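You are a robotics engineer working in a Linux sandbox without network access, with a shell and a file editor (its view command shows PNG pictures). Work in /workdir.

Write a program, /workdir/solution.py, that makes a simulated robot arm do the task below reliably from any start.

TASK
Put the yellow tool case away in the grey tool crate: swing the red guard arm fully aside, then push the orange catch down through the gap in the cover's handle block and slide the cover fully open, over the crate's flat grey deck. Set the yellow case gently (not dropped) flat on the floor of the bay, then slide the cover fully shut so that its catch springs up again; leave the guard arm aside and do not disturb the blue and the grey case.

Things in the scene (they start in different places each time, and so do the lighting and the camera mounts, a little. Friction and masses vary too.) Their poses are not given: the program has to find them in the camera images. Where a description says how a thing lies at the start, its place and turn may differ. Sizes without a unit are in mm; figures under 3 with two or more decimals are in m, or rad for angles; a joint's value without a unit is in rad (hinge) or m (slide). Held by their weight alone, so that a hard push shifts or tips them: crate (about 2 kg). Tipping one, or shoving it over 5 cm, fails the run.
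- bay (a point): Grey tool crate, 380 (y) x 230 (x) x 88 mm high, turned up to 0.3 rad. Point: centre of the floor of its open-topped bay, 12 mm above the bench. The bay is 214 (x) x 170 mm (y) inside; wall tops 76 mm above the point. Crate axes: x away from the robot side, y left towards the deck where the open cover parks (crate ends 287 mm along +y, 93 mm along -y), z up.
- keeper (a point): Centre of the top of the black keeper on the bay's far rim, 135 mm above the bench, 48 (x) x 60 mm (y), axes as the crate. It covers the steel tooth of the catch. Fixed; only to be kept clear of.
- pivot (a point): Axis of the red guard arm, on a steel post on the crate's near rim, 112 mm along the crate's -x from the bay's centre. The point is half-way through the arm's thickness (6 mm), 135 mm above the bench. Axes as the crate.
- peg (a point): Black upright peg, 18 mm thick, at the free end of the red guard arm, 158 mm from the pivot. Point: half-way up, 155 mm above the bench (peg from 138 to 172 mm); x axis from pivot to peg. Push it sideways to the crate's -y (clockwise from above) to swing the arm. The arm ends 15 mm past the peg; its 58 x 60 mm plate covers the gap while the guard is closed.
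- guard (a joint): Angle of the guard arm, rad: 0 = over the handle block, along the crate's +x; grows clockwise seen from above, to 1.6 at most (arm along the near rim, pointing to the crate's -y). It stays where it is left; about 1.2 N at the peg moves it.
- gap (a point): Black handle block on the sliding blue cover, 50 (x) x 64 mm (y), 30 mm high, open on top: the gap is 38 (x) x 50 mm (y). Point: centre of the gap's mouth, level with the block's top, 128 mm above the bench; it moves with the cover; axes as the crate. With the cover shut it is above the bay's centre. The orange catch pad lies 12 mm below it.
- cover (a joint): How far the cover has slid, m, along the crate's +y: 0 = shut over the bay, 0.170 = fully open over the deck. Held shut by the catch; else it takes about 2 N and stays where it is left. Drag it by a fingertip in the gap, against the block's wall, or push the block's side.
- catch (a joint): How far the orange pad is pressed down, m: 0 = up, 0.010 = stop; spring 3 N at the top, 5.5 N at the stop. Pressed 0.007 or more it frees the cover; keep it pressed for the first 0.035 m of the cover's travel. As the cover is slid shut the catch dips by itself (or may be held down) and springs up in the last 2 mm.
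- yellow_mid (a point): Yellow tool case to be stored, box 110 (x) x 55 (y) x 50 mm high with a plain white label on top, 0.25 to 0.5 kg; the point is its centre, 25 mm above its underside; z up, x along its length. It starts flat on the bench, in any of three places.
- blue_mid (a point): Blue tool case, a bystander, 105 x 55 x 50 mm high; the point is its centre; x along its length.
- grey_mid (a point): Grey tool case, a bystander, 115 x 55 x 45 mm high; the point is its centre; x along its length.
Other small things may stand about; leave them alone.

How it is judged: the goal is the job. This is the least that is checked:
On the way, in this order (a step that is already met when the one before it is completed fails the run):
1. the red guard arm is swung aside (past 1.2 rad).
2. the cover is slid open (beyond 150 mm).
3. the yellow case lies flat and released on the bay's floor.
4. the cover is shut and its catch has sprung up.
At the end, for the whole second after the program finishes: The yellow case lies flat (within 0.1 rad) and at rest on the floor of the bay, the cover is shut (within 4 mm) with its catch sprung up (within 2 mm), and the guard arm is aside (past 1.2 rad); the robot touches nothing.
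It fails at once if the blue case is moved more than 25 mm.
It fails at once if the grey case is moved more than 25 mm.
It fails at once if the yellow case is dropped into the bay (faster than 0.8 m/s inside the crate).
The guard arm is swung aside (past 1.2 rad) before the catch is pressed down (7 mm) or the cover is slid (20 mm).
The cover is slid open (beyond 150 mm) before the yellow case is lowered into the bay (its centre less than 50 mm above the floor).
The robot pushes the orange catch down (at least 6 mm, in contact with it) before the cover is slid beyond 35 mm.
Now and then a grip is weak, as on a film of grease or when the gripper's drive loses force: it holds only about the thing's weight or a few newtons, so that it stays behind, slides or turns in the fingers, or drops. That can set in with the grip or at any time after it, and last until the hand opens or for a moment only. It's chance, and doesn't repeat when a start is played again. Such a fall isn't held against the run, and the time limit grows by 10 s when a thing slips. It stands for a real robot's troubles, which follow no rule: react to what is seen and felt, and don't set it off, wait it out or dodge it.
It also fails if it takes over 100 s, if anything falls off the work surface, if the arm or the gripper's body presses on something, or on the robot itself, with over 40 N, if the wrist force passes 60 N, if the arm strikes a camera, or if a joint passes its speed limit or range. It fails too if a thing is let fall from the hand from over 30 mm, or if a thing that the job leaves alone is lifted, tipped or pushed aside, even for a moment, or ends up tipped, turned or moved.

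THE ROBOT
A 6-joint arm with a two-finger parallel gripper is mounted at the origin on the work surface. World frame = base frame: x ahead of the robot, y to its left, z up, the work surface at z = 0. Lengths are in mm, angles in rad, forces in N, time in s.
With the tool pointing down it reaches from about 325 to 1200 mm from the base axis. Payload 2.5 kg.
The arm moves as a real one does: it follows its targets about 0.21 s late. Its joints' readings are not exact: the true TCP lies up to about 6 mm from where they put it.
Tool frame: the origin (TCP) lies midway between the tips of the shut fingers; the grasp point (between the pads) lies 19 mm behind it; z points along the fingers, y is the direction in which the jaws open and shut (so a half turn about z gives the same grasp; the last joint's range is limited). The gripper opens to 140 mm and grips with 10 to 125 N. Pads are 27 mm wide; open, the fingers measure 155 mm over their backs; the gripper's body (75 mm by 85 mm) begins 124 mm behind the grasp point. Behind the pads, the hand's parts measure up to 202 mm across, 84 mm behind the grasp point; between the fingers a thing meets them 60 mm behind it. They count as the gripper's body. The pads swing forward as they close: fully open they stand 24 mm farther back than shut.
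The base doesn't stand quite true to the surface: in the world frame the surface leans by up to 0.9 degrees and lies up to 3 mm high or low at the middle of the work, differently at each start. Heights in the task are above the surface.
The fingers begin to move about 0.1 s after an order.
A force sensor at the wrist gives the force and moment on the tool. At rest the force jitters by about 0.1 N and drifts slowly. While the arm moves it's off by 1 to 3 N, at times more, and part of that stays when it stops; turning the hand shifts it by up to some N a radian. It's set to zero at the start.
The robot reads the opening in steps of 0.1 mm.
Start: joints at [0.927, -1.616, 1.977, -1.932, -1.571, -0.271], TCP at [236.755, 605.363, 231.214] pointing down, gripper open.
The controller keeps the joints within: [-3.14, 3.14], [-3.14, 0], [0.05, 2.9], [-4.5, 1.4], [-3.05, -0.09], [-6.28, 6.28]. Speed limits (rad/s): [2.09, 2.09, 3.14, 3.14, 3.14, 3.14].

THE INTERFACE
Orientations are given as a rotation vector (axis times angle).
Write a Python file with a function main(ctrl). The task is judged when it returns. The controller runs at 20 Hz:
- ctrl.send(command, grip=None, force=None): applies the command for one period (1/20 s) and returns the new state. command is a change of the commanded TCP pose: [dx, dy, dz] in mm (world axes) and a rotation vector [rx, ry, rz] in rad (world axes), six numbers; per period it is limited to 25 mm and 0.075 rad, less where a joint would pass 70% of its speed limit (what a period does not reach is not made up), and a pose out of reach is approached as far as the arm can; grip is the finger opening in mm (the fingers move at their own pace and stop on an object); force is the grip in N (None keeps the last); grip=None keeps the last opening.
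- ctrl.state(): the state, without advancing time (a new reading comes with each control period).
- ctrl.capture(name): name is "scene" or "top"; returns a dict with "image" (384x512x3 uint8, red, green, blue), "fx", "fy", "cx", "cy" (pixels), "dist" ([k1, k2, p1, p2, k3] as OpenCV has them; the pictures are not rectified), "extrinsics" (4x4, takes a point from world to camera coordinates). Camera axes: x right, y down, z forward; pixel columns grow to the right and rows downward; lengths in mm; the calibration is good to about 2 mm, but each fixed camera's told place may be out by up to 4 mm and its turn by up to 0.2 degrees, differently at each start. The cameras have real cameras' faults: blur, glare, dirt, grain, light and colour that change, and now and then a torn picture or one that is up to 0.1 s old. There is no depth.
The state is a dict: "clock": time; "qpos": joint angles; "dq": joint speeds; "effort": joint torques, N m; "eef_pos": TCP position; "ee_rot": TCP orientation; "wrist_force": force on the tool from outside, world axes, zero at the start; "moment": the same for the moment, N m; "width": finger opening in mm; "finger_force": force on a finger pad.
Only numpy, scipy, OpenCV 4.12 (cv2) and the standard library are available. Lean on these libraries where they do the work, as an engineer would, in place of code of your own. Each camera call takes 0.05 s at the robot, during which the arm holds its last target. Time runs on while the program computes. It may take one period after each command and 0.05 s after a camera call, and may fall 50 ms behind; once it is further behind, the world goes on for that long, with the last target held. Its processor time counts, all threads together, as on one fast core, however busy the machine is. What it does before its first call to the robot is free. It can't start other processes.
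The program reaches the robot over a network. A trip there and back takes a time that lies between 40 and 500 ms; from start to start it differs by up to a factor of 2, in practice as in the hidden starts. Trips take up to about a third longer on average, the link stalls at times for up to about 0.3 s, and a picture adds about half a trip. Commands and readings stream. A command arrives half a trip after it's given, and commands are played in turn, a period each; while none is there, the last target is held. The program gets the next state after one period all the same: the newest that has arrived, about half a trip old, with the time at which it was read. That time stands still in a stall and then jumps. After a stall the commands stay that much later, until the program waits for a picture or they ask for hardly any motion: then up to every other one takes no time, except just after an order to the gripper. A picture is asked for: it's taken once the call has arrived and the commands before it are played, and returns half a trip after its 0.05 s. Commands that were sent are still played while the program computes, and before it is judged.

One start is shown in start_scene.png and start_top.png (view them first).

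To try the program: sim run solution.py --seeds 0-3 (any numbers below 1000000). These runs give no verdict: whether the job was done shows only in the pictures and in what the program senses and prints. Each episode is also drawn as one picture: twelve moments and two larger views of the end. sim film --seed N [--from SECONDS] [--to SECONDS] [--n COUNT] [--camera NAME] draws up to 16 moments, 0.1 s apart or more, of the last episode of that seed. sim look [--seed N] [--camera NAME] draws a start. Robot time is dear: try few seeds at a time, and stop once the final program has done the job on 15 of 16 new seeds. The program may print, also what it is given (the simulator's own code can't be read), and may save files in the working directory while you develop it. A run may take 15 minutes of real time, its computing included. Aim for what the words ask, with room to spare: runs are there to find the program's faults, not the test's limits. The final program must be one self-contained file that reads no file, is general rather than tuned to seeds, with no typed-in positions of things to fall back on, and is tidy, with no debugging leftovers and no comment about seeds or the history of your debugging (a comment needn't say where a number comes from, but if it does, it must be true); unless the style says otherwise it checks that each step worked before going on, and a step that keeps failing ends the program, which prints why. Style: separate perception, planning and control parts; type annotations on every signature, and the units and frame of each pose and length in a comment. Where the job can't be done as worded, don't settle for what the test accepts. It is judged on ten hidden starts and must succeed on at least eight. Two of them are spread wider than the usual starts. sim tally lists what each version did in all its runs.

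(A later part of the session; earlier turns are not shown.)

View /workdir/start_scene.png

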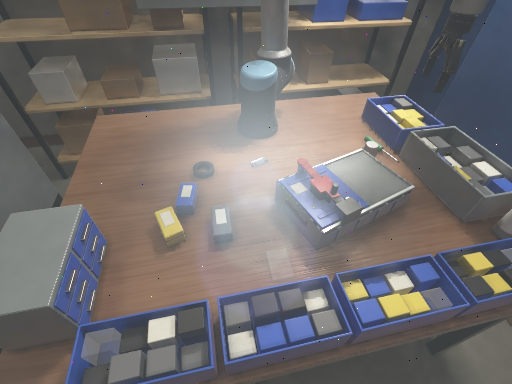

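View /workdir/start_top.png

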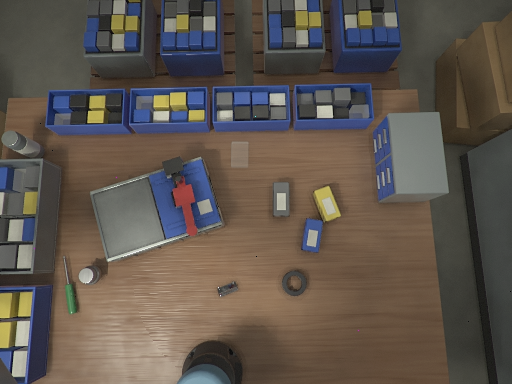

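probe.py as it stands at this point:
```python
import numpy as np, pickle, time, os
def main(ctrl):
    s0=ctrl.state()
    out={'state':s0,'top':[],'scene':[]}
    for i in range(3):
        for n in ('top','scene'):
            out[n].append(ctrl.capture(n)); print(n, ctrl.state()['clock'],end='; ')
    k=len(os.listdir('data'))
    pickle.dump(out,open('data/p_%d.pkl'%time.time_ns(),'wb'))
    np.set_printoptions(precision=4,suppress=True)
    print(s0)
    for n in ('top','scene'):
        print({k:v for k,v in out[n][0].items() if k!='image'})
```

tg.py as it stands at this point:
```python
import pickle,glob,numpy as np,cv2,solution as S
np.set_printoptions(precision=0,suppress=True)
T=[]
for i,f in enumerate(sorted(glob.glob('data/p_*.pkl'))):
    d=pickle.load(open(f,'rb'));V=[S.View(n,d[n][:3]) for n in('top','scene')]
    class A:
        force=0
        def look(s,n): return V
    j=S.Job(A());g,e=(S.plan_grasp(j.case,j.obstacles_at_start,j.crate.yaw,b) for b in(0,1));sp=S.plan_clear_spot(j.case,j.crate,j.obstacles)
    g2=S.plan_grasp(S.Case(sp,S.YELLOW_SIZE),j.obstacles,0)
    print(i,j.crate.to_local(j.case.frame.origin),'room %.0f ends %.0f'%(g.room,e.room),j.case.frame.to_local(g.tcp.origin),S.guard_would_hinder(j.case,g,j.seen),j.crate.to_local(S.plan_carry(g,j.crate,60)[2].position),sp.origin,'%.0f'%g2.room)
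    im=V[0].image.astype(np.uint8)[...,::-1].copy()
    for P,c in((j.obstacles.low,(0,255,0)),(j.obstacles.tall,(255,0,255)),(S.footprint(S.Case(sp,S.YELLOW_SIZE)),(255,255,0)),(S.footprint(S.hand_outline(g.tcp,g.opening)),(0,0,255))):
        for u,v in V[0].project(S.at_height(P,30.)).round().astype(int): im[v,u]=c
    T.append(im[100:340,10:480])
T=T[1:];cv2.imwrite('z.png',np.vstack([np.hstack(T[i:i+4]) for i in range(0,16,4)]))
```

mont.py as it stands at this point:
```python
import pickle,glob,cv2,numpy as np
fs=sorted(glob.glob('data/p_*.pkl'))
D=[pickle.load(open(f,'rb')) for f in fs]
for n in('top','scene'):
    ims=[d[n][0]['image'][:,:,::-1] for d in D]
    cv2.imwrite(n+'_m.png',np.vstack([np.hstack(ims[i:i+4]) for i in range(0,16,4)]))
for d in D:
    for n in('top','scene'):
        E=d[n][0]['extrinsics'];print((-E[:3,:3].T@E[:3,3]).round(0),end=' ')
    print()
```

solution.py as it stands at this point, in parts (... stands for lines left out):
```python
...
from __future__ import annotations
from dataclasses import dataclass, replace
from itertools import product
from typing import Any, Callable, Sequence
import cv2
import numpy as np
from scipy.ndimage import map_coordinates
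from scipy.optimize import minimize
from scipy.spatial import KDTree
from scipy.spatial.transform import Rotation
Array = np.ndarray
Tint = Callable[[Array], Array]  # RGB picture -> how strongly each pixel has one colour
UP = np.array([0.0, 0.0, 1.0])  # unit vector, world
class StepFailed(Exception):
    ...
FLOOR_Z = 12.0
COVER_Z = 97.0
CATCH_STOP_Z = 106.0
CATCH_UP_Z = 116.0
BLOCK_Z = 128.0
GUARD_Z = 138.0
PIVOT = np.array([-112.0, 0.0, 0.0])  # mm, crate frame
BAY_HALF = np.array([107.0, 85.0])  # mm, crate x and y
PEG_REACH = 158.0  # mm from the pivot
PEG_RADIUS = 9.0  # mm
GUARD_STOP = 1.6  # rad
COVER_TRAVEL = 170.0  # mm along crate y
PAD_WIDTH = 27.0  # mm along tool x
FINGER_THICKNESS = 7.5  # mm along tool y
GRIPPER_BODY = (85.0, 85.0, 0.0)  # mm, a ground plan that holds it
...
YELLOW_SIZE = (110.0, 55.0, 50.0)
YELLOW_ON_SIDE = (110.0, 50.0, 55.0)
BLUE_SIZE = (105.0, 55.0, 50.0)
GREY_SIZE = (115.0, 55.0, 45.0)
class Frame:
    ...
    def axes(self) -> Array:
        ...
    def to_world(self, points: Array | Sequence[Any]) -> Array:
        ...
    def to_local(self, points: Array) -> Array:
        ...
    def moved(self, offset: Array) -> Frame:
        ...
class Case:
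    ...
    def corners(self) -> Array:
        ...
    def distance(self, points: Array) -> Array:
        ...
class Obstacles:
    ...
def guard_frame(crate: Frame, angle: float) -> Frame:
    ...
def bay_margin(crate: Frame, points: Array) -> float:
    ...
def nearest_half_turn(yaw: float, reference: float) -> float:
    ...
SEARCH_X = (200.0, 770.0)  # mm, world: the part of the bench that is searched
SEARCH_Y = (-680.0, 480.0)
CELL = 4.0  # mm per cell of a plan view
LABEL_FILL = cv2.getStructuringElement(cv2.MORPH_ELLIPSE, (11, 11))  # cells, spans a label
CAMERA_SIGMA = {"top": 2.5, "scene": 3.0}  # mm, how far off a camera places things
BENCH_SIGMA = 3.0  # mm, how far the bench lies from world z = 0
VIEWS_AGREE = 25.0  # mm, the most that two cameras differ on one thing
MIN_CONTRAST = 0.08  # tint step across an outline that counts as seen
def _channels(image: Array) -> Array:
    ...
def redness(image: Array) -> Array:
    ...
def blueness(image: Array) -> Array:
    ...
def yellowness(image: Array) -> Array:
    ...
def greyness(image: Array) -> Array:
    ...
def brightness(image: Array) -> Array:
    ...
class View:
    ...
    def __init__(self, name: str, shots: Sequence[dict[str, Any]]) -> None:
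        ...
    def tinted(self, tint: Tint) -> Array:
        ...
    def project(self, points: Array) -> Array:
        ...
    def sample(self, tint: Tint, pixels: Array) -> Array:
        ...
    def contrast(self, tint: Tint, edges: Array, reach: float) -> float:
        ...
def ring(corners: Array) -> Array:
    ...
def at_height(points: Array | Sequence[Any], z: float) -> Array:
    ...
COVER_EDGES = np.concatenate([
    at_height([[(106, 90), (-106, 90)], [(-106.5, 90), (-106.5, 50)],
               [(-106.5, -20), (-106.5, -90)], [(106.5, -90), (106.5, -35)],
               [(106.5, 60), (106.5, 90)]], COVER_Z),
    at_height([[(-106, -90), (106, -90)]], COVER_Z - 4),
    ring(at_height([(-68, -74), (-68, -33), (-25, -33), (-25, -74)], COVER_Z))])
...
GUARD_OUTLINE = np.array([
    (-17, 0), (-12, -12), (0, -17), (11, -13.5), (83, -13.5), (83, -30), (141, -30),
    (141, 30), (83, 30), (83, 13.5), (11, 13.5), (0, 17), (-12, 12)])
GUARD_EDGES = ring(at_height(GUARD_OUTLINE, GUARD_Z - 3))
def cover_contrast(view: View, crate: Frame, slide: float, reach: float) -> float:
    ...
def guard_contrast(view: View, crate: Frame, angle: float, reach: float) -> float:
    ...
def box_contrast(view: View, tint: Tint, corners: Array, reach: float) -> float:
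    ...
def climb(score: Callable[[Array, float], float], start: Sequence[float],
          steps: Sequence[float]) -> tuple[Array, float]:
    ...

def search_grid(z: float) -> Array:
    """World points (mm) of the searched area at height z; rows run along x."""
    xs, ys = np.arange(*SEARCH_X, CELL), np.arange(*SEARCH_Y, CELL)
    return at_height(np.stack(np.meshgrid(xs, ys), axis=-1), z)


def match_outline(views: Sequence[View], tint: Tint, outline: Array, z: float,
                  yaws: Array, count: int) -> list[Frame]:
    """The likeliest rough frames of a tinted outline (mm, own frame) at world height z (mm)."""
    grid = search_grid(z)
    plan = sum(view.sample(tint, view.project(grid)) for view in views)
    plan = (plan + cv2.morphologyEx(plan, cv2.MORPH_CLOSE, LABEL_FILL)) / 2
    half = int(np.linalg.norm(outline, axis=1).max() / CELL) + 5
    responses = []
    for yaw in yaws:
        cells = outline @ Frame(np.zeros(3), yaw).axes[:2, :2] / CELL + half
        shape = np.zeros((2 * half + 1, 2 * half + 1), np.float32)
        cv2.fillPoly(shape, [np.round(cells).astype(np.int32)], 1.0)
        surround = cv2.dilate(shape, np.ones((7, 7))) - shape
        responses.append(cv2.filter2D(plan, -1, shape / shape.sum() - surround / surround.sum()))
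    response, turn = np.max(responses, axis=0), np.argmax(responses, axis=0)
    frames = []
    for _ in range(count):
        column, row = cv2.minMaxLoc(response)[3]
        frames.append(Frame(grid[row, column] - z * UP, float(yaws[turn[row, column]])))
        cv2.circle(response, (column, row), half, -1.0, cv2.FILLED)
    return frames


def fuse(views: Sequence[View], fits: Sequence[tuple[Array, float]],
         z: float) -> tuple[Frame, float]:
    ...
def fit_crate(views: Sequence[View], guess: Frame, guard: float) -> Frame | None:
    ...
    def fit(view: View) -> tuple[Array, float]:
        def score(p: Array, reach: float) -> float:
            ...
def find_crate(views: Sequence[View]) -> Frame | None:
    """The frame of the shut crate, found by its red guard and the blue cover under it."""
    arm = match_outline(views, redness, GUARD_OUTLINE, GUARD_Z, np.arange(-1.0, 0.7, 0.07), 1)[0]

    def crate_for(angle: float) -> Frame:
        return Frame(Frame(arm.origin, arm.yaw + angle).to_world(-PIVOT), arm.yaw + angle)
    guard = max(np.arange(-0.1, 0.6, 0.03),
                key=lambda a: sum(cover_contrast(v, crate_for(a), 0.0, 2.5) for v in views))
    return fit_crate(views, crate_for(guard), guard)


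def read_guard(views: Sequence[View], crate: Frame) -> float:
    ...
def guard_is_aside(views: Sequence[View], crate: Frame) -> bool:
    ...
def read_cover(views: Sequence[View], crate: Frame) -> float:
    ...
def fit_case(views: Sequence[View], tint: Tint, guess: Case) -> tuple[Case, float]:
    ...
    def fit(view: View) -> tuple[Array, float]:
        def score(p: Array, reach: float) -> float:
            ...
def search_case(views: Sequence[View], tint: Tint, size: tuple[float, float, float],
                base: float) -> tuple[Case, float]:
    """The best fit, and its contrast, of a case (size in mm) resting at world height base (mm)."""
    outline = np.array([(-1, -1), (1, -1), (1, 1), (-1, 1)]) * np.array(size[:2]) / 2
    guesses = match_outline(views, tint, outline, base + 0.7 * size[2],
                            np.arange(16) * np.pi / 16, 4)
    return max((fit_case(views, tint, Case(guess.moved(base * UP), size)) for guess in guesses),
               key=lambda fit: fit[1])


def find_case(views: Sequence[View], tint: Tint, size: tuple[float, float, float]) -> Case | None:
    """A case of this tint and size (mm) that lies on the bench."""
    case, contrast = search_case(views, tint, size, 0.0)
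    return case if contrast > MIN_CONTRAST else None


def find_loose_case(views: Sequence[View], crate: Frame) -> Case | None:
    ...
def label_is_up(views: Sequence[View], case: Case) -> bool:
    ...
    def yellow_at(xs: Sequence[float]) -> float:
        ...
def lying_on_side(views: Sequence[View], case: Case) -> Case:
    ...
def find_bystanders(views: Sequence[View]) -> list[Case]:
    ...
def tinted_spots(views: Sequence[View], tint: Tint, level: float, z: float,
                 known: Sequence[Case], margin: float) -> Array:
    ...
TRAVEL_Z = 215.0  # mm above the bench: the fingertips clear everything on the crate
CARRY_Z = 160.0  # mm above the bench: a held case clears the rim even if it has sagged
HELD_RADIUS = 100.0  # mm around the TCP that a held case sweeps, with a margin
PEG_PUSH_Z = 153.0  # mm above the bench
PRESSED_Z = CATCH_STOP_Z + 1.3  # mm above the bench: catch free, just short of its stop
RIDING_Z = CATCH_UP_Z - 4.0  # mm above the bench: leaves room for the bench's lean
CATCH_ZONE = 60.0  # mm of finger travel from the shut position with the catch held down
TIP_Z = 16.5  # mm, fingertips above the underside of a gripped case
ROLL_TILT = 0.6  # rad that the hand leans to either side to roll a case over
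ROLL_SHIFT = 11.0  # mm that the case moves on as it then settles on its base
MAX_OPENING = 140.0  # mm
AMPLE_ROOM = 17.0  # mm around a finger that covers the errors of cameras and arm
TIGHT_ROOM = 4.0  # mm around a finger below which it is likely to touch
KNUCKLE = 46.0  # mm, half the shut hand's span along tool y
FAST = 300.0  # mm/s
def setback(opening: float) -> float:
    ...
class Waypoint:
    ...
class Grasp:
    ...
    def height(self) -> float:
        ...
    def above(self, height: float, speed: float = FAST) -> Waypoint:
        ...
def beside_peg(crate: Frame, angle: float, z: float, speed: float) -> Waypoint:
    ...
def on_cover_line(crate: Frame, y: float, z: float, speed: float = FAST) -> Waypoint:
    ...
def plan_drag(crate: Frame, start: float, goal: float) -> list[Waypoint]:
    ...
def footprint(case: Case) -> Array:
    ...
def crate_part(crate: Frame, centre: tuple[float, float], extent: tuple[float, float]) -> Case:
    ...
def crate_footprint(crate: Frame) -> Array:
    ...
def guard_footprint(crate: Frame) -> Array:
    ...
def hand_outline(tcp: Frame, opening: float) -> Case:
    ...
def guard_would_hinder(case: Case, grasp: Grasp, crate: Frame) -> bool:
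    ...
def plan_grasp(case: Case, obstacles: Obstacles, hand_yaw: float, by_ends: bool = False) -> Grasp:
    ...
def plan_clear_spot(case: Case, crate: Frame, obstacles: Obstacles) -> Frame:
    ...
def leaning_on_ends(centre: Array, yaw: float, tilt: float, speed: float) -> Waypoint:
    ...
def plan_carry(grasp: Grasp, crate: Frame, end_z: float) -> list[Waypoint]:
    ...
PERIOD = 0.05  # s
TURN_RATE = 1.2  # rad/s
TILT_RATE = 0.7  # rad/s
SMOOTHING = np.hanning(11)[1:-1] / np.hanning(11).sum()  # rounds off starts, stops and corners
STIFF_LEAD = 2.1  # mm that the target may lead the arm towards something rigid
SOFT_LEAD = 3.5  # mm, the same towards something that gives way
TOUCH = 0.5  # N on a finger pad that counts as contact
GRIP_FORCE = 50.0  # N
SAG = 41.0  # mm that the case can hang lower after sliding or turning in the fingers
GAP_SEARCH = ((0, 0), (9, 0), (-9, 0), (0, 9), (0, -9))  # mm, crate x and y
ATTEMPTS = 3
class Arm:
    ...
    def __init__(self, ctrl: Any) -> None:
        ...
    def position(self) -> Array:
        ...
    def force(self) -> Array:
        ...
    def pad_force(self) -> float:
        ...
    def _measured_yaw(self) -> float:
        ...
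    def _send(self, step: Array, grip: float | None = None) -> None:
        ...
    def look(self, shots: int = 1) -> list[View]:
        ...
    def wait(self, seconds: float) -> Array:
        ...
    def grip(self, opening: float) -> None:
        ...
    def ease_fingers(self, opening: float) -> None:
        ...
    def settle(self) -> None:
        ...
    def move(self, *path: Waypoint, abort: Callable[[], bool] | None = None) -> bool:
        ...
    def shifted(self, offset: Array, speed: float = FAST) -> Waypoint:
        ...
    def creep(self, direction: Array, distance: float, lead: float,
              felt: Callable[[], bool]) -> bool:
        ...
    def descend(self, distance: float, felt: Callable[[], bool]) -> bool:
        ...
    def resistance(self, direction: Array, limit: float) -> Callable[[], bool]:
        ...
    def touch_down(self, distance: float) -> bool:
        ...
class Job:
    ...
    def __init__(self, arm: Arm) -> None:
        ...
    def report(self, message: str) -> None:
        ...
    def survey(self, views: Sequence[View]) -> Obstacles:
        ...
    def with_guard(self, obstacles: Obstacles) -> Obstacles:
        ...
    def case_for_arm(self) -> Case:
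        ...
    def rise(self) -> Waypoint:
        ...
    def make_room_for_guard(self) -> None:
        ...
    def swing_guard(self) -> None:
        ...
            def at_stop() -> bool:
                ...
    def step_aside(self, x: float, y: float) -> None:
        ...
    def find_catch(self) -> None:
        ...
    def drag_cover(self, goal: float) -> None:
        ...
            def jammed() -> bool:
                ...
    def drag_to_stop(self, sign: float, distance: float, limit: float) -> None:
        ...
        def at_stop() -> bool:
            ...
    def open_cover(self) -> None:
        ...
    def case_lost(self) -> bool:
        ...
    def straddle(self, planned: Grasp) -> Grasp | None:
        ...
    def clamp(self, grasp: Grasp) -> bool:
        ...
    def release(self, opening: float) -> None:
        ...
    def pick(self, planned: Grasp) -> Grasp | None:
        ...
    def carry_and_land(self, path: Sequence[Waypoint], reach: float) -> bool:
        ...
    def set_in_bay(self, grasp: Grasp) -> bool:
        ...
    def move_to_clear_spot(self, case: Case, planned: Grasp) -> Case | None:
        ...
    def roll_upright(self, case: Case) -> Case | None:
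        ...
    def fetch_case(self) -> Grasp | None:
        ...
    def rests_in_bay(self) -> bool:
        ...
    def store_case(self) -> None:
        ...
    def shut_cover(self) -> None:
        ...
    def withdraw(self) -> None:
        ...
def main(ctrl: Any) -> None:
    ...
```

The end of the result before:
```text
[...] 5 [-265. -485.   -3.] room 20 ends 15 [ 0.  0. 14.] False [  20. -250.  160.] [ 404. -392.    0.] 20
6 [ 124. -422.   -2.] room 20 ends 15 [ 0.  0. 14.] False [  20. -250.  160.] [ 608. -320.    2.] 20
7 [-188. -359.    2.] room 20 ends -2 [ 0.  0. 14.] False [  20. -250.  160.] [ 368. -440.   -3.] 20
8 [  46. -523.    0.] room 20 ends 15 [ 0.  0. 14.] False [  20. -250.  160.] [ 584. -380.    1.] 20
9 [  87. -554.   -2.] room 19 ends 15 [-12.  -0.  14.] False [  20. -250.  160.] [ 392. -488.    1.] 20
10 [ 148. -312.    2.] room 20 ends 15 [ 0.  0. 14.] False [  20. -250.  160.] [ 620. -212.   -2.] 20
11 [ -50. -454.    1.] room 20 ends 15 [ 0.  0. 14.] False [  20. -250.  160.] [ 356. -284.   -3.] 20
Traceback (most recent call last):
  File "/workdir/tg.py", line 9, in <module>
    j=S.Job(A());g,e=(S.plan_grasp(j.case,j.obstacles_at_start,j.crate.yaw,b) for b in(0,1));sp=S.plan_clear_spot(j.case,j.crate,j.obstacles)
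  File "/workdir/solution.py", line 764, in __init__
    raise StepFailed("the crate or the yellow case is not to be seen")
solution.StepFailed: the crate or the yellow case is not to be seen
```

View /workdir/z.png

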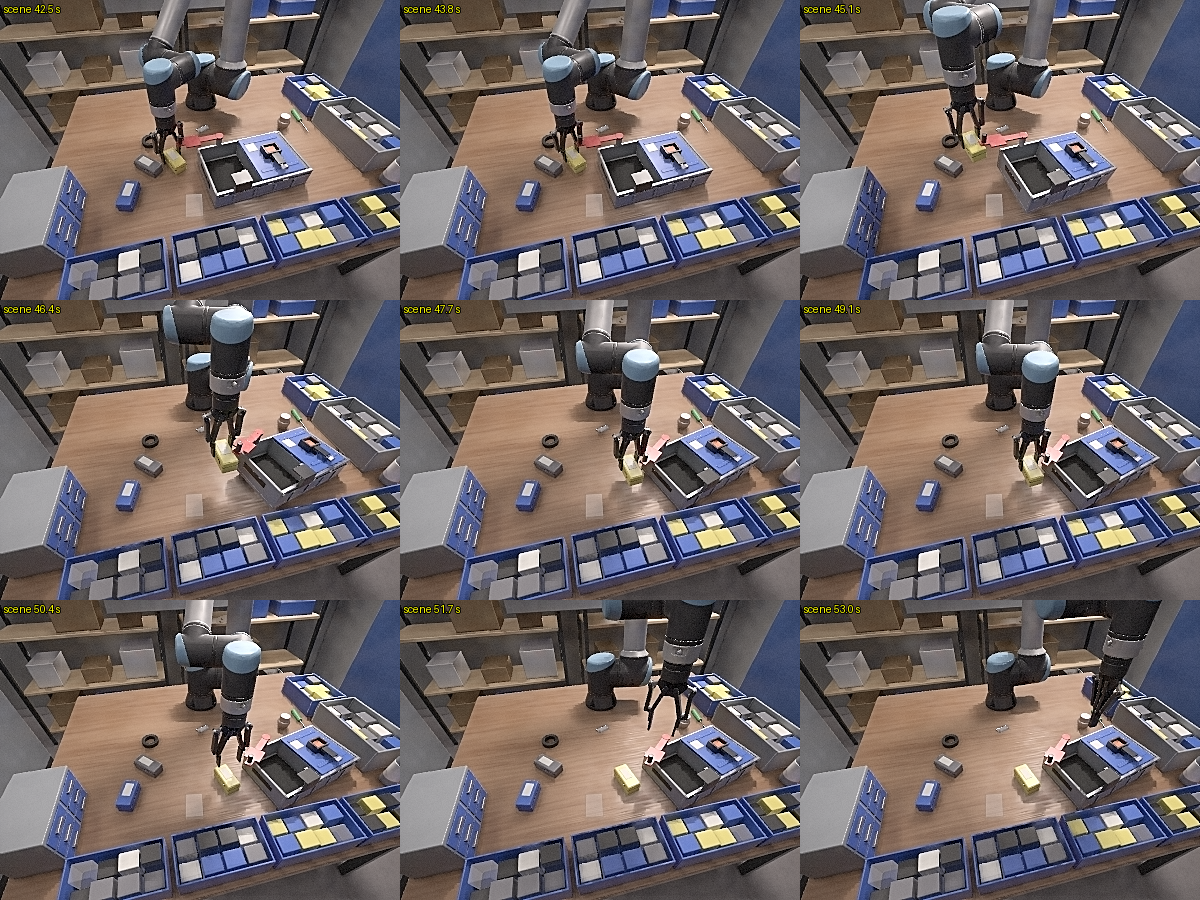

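```bash
cd /workdir; python3 - <<'E'
import pickle,glob,numpy as np,cv2,solution as S
np.set_printoptions(precision=2,suppress=True)
d=pickle.load(open(sorted(glob.glob('data/p_*.pkl'))[12],'rb'));V=[S.View(n,d[n][:3]) for n in('top','scene')]
of=S.fuse
S.fuse=lambda v,f,z:(print(f),of(v,f,z))[1]
print(S.find_crate(V));print(S.search_case(V,S.yellowness,S.YELLOW_SIZE,0))
cv2.imwrite('z.png',np.vstack([np.hstack([s['image'][...,::-1] for s in d[n]]+[np.repeat((v.tinted(S.yellowness)*500).clip(0,255)[...,None],3,2)]) for v,n in zip(V,('top','scene'))]).astype(np.uint8))
E
```

View /workdir/z.png

```text
[(array([535.78, 192.08,  -0.17,   0.06]), 0.19765073362075908), (array([531.21, 190.71,  -0.17,   0.06]), 0.2890202533107848)]
Frame(origin=array([534.3 , 190.88,   1.39]), yaw=-0.1696801518724392)
[(array([ 476.18, -484.31,    0.68]), 0.06315569436181717), (array([ 452.17, -495.08,    0.61]), 0.044031425908916705)]
[(array([ 394.56, -433.05,    0.11]), 0.021079352751674597), (array([ 451.15, -429.28,   -0.91]), 0.052342890549208466)]
[(array([288.35, 464.95,   1.78]), 0.0031866885220959355), (array([289.41, 454.44,   1.94]), 0.0060643949253887134)]
[(array([199.23, 465.83,   1.46]), 0.005666738682660338), (array([224.56, 451.87,   1.33]), 0.025115586867622414)]
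(Case(frame=Frame(origin=array([ 476.18, -484.31,   -0.  ]), yaw=0.6792307980981754), size=(110.0, 55.0, 50.0)), 0.06315569436181717)
```

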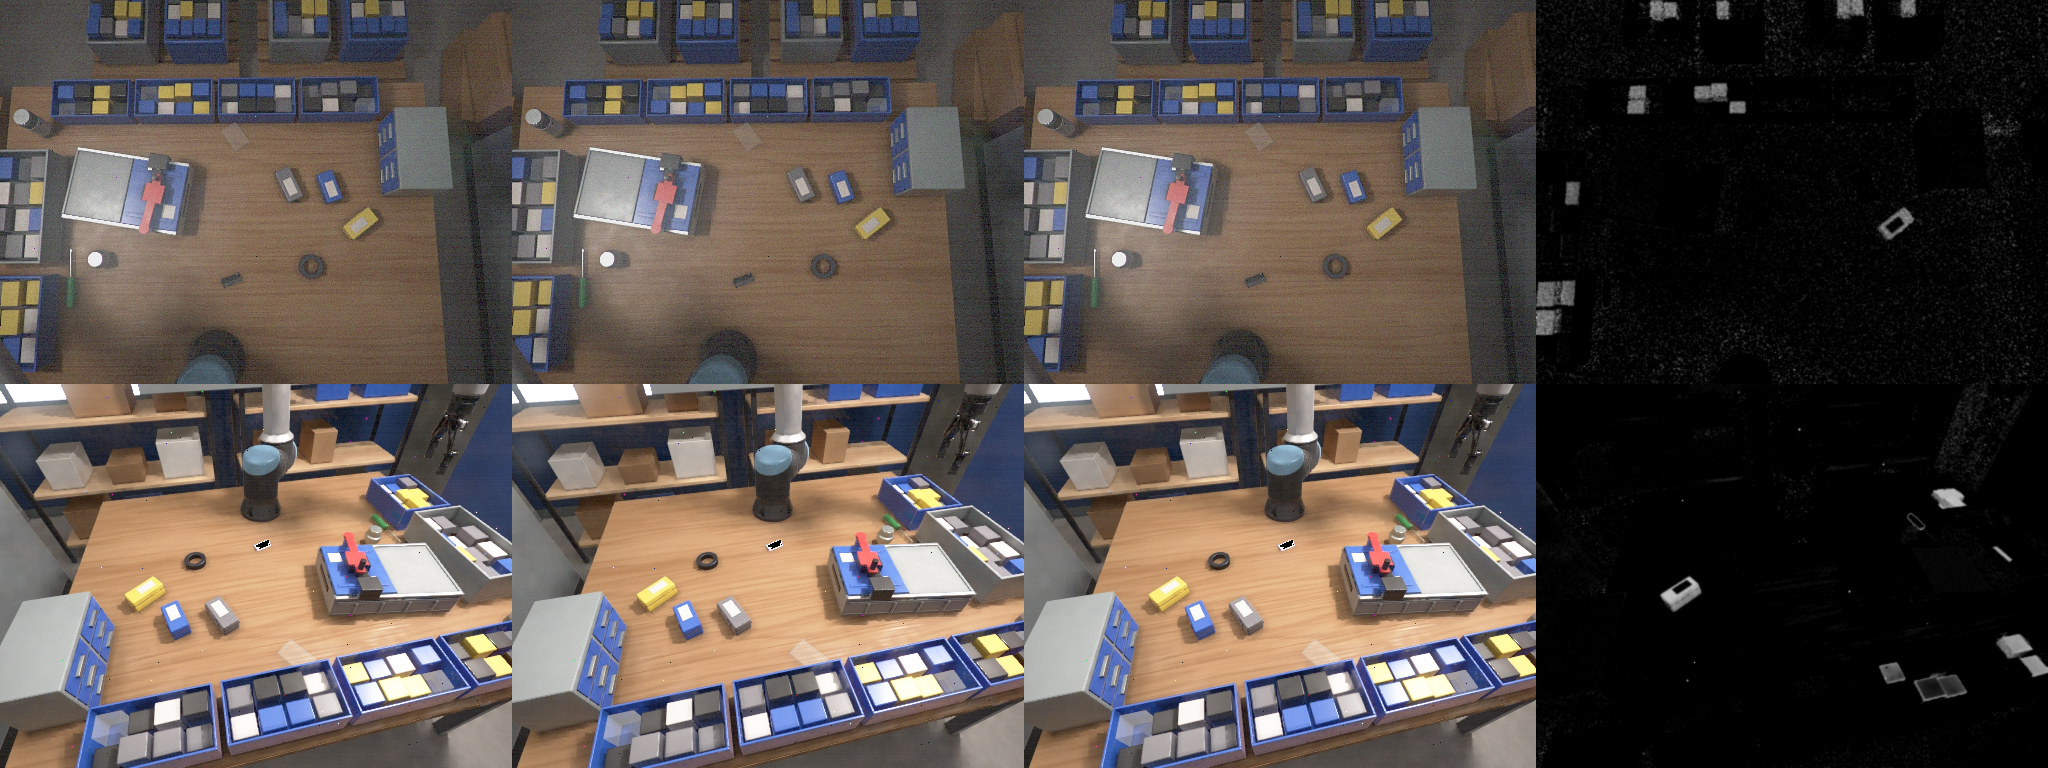

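```bash
cd /workdir; python3 - <<'E'
import pickle,glob,numpy as np,cv2,solution as S
np.set_printoptions(precision=2,suppress=True)
d=pickle.load(open(sorted(glob.glob('data/p_*.pkl'))[12],'rb'));V=[S.View(n,d[n][:3]) for n in('top','scene')]
of=cv2.filter2D;K=[]
def f(p,dd,k):
    r=of(p,dd,k);K.append((p,k));print(len(K)-1,round(r.max(),3),(k>0).sum(),(k<0).sum(),end=' | ');return r
cv2.filter2D=f
o=np.array([(-1,-1),(1,-1),(1,1),(-1,1)])*[55,27.5]
print(S.match_outline(V,S.yellowness,o,35,np.arange(16)*np.pi/16,2))
a=(K[0][0][25:85,35:95]*300).clip(0,255);b=np.vstack([np.hstack([128+100*np.sign(k) for _,k in K[i:i+8]]) for i in(0,8)])
cv2.imwrite('z.png',np.hstack([cv2.resize(a,(328,328)),cv2.resize(b,(1312,328),interpolation=0)]).astype(np.uint8))
E
```

View /workdir/z.png

```text
0 0.189 435 300 | 1 0.217 407 336 | 2 0.234 419 372 | 3 0.247 393 384 | 4 0.236 431 408 | 5 0.233 393 384 | 6 0.221 419 372 | 7 0.219 407 336 | 8 0.231 435 300 | 9 0.242 407 336 | 10 0.243 419 372 | 11 0.24 393 384 | 12 0.234 431 408 | 13 0.183 393 384 | 14 0.163 419 372 | 15 0.173 407 336 | [Frame(origin=array([ 460., -500.,    0.]), yaw=0.5890486225480862), Frame(origin=array([ 404., -440.,    0.]), yaw=0.19634954084936207)]
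```

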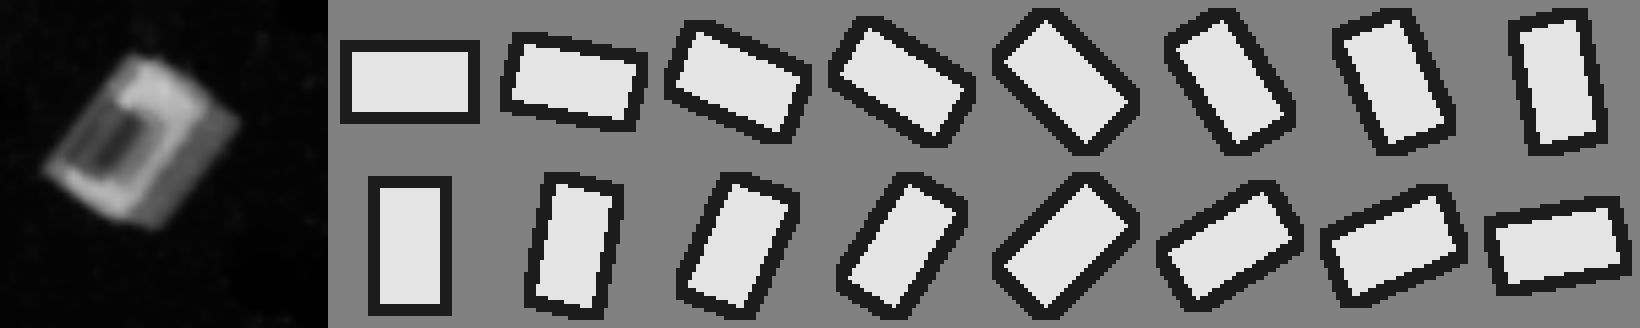

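```bash
cd /workdir; python3 - <<'E'
s=open('solution.py').read()
def rep(a,b):
    global s
    assert s.count(a)==1,(s.count(a),a); s=s.replace(a,b)
def between(a,b,new):
    global s
    i=s.index(a);j=s.index(b,i);s=s[:i]+new+s[j:]
between("def match_outline","def fuse",'''def plan_view(views: Sequence[View], tint: Tint, grid: Array) -> Array:
    """The tint at the world points (mm) of a grid, summed over the cameras."""
    return np.sum([view.sample(tint, view.project(grid)) for view in views], axis=0)


def match_guard(views: Sequence[View]) -> Frame:
    """The rough guard frame, by matching the red arm's outline at a range of headings."""
    grid = search_grid(GUARD_Z)
    plan = plan_view(views, redness, grid)
    half = int(np.linalg.norm(GUARD_OUTLINE, axis=1).max() / CELL) + 5
    yaws, responses = np.arange(-1.0, 0.7, 0.07), []
    for yaw in yaws:
        cells = GUARD_OUTLINE @ Frame(np.zeros(3), yaw).axes[:2, :2] / CELL + half
        shape = np.zeros((2 * half + 1, 2 * half + 1), np.float32)
        cv2.fillPoly(shape, [np.round(cells).astype(np.int32)], 1.0)
        surround = cv2.dilate(shape, np.ones((7, 7))) - shape
        responses.append(cv2.filter2D(plan, -1, shape / shape.sum() - surround / surround.sum()))
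    turn, row, column = np.unravel_index(np.argmax(responses), np.shape(responses))
    return Frame(grid[row, column] - GUARD_Z * UP, float(yaws[turn]))


def blob_centres(views: Sequence[View], tint: Tint, z: float, count: int) -> list[Array]:
    """World points (mm) at height z in the middle of the strongest case-sized patches of a tint."""
    grid = search_grid(z)
    plan = cv2.morphologyEx(plan_view(views, tint, grid), cv2.MORPH_CLOSE, LABEL_FILL)
    response = (cv2.GaussianBlur(plan, (0, 0), 30.0 / CELL)
                - 1.3 * cv2.GaussianBlur(plan, (0, 0), 60.0 / CELL))
    peaks = response >= cv2.dilate(response, LABEL_FILL)
    return list(grid[peaks][np.argsort(-response[peaks])[:count]])


''')
rep("match_outline(views, redness, GUARD_OUTLINE, GUARD_Z, np.arange(-1.0, 0.7, 0.07), 1)[0]","match_guard(views)")
between("    outline = np.array([(-1, -1)","def find_case",'''    def rough_contrast(case: Case) -> float:
        corners = case.corners()
        return sum(box_contrast(view, tint, corners, 3.0) for view in views)

    def rough_fit(centre: Array) -> Case:
        case = Case(Frame(centre - size[2] / 2 * UP, 0.0), size)
        for step in (10.0, 5.0):
            case = max((Case(Frame(case.frame.origin, yaw), size)
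                        for yaw in np.arange(14) * np.pi / 14), key=rough_contrast)
            case = max((Case(case.frame.moved(np.array([x, y, 0.0])), size)
                        for x, y in product((-step, 0.0, step), repeat=2)), key=rough_contrast)
        return case
    guesses = sorted(map(rough_fit, blob_centres(views, tint, base + size[2] / 2, 6)),
                     key=rough_contrast)
    return max((fit_case(views, tint, guess) for guess in guesses[-2:]), key=lambda fit: fit[1])


''')
open('solution.py','w').write(s)
E
sim run probe.py --seeds 20-50 | tail -1
cat > tg.py <<'E'
import pickle,glob,time,numpy as np,cv2,solution as S
cv2.setNumThreads(1);np.set_printoptions(precision=0,suppress=True)
T=[]
for i,f in enumerate(sorted(glob.glob('data/p_*.pkl'))):
    d=pickle.load(open(f,'rb'));V=[S.View(n,d[n][:3]) for n in('top','scene')]
    class A:
        force=0
        def look(s,n): return V
    t=time.process_time();j=S.Job(A());t=time.process_time()-t
    g,e=(S.plan_grasp(j.case,j.obstacles_at_start,j.crate.yaw,b) for b in(0,1));sp=S.plan_clear_spot(j.case,j.crate,j.obstacles)
    q=[S.search_case(V,*a,0)[1] for a in((S.yellowness,S.YELLOW_SIZE),(S.blueness,S.BLUE_SIZE),(S.greyness,S.GREY_SIZE))]
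    h=S.guard_would_hinder(j.case,g,j.seen)
    print(i,'%.2f %.2f %.2f'%tuple(q),j.crate.origin,'%.2f g%.2f s%.0f'%(j.crate.yaw,j.guard,S.read_cover(V,j.crate)),j.crate.to_local(j.case.frame.origin),'room %.0f'%g.room,h,'%.0f'%j.crate.to_local(S.plan_carry(g,j.crate,60)[2].position)[2],S.label_is_up(V,j.case),S.guard_is_aside(V,j.crate),'t%.1f'%t)
    im=V[0].image.astype(np.uint8)[...,::-1].copy()
    for P,c in[(j.obstacles.low,(0,255,0)),(j.obstacles.tall,(255,0,255)),(S.footprint(j.case),(0,0,0)),(S.footprint(S.hand_outline(g.tcp,g.opening)),(0,0,255))]+[(S.footprint(S.Case(sp,S.YELLOW_SIZE)),(255,255,0))]*h:
        for u,v in V[0].project(S.at_height(P,40.)).round().astype(int): im[v,u]=c
    T.append(im[115:300,90:420])
cv2.imwrite('z.png',np.vstack([np.hstack(T[i:i+6]) for i in range(0,48,6)]))
E
python3 tg.py
```

View /workdir/z.png

```text
31 run
0 0.43 0.48 0.46 [571.  24.   6.] -0.29 g0.10 s0 [  29. -555.   -2.] room 20 False 160 True False t0.8
1 0.46 0.43 0.37 [508. 189.  -4.] 0.27 g0.02 s1 [-135. -494.    2.] room 17 False 160 True False t0.8
2 0.37 0.42 0.39 [534.  76.   2.] -0.24 g0.07 s0 [ 152. -239.   -1.] room 20 False 160 True False t0.7
3 0.30 0.39 0.29 [560. 148.   2.] 0.00 g0.07 s0 [   4. -530.   -2.] room 20 False 160 True False t0.7
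4 0.31 0.38 0.41 [512. 146.  -1.] -0.07 g0.02 s0 [ 136. -351.   -0.] room 20 False 160 True False t0.7
5 0.40 0.46 0.29 [601. 131.   0.] 0.14 g0.09 s0 [-265. -485.   -3.] room 20 False 160 True False t0.7
6 0.33 0.44 0.40 [559.  79.   2.] -0.16 g0.02 s0 [ 124. -422.   -2.] room 20 False 160 True False t0.7
7 0.37 0.36 0.34 [587.  98.  -3.] 0.17 g0.10 s0 [-188. -359.    2.] room 20 False 160 True False t0.8
8 0.35 0.38 0.31 [589. 158.   1.] -0.08 g0.07 s0 [  45. -523.    1.] room 20 False 160 True False t0.7
9 0.31 0.35 0.36 [526. 169.   1.] -0.08 g0.10 s0 [  87. -554.   -2.] room 19 False 160 True False t0.7
10 0.42 0.39 0.37 [539. 107.  -2.] -0.19 g0.04 s0 [ 148. -312.    2.] room 20 False 160 True False t0.7
11 0.27 0.28 0.34 [530. 141.  -3.] -0.28 g0.01 s0 [ -50. -454.    1.] room 20 False 160 True False t0.7
12 0.35 0.51 0.38 [534. 191.   1.] -0.17 g0.07 s-1 [  18. -678.   -0.] room 20 False 160 True False t0.7
13 0.51 0.53 0.34 [616.  94.   0.] 0.14 g0.09 s0 [-110. -470.   -1.] room 20 False 160 True False t0.7
14 0.38 0.44 0.29 [571.  55.  -1.] 0.27 g0.04 s-1 [-251. -385.    0.] room 20 False 160 True False t0.7
15 0.35 0.43 0.31 [568. 184.  -1.] -0.14 g0.09 s0 [ 142. -455.   -2.] room 20 False 160 True False t0.7
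16 0.42 0.46 0.34 [582. -25.  -0.] 0.07 g0.01 s0 [-138. -189.    0.] room 10 True 215 True False t0.8
17 0.31 0.37 0.20 [528.  73.  -1.] 0.01 g0.04 s0 [   7. -411.    2.] room 18 False 160 True False t0.7
18 0.34 0.47 0.34 [546.  94.   1.] 0.20 g0.10 s0 [-155. -433.    1.] room 19 False 160 True False t0.7
19 0.23 0.39 0.33 [557.  12.   3.] 0.16 g0.01 s0 [-259. -369.    2.] room 20 False 160 True False t0.7
20 0.33 0.39 0.37 [612.  52.  -0.] 0.09 g0.04 s0 [ -99. -415.   -1.] room 20 False 160 True False t0.8
21 0.34 0.42 0.36 [549.  38.  -1.] 0.06 g0.04 s0 [-115. -270.   -2.] room 20 False 215 True False t0.7
22 0.55 0.47 0.45 [574.  23.   1.] 0.18 g0.02 s0 [-183. -369.   -1.] room 20 False 160 True False t0.8
23 0.44 0.41 0.36 [561.  48.  -3.] -0.03 g0.02 s0 [  25. -254.    1.] room 20 False 160 True False t0.7
24 0.24 0.44 0.27 [595.  95.  -3.] -0.09 g-0.01 s-1 [  28. -303.    1.] room 20 False 160 True False t0.7
25 0.37 0.39 0.29 [534. -14.  -3.] -0.15 g0.01 s0 [ 108. -320.    2.] room 20 False 160 True False t0.7
26 0.27 0.32 0.37 [500. 154.  -1.] -0.28 g0.01 s0 [ 168. -394.    1.] room 20 False 160 True False t0.7
27 0.44 0.42 0.39 [536.  28.  -3.] 0.06 g0.09 s0 [  -8. -321.    2.] room 20 False 160 True False t0.7
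28 0.25 0.43 0.24 [604.  41.   4.] -0.01 g0.07 s0 [ -49. -416.   -0.] room 20 False 160 True False t0.7
29 0.39 0.43 0.35 [585. 186.   1.] 0.19 g0.04 s-1 [-103. -558.    1.] room 20 False 160 True False t0.7
30 0.33 0.39 0.26 [547. 144.  -1.] 0.09 g0.05 s0 [-115. -497.   -1.] room 20 False 160 True False t0.7
31 0.45 0.45 0.44 [577. 106.  -1.] 0.18 g0.02 s0 [-127. -402.    2.] room 12 False 160 True False t0.7
32 0.26 0.36 0.25 [599.  -2.  -1.] 0.27 g0.01 s0 [-223. -324.    1.] room 20 False 160 True False t0.7
33 0.43 0.42 0.33 [594. 133.  -4.] -0.08 g0.07 s0 [ -36. -486.    4.] room 20 False 160 True False t0.7
34 0.45 0.31 0.30 [586. 175.  -2.] 0.08 g0.10 s-1 [-290. -557.    4.] room 20 False 160 True False t0.7
35 0.44 0.47 0.29 [584. 184.  -0.] -0.06 g0.07 s0 [ -85. -510.    1.] room 17 False 160 True False t0.7
36 0.26 0.32 0.13 [567. 161.   0.] -0.11 g0.05 s0 [  34. -496.   -2.] room 20 False 160 True False t0.7
37 0.28 0.47 0.31 [529. 185.  -2.] 0.19 g0.10 s0 [  46. -351.    2.] room 20 False 160 True False t0.7
38 0.50 0.41 0.38 [519. 169.  -1.] -0.27 g0.07 s1 [  67. -663.   -0.] room 20 False 160 True False t0.7
39 0.30 0.47 0.18 [614.  71.   1.] 0.28 g0.04 s0 [-104. -353.   -1.] room 20 False 160 True False t0.7
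40 0.37 0.48 0.39 [610.  68.   1.] -0.12 g0.05 s0 [ -76. -355.    0.] room 18 False 160 True False t0.7
41 0.27 0.39 0.44 [576. 143.   3.] 0.19 g0.07 s0 [-204. -614.    0.] room 20 False 160 True False t0.7
42 0.37 0.39 0.27 [599.  32.  -2.] 0.09 g0.09 s0 [-133. -292.    2.] room 20 False 160 True False t0.7
43 0.37 0.32 0.35 [559. 137.  -2.] 0.28 g0.01 s0 [-162. -334.    1.] room 18 False 160 True False t0.7
44 0.33 0.44 0.42 [593. 139.  -0.] -0.24 g0.13 s-2 [  75. -437.    2.] room 20 False 160 True False t0.7
45 0.34 0.41 0.42 [597. 132.   2.] 0.08 g0.07 s0 [  -8. -397.   -4.] room 20 False 160 True False t0.7
46 0.44 0.43 0.37 [542.  80.  -1.] 0.11 g0.07 s0 [-125. -474.    2.] room 20 False 160 True False t0.7
47 0.43 0.35 0.36 [619. 103.  -1.] 0.28 g0.02 s0 [-277. -366.   -1.] room 20 False 160 True False t0.7
```

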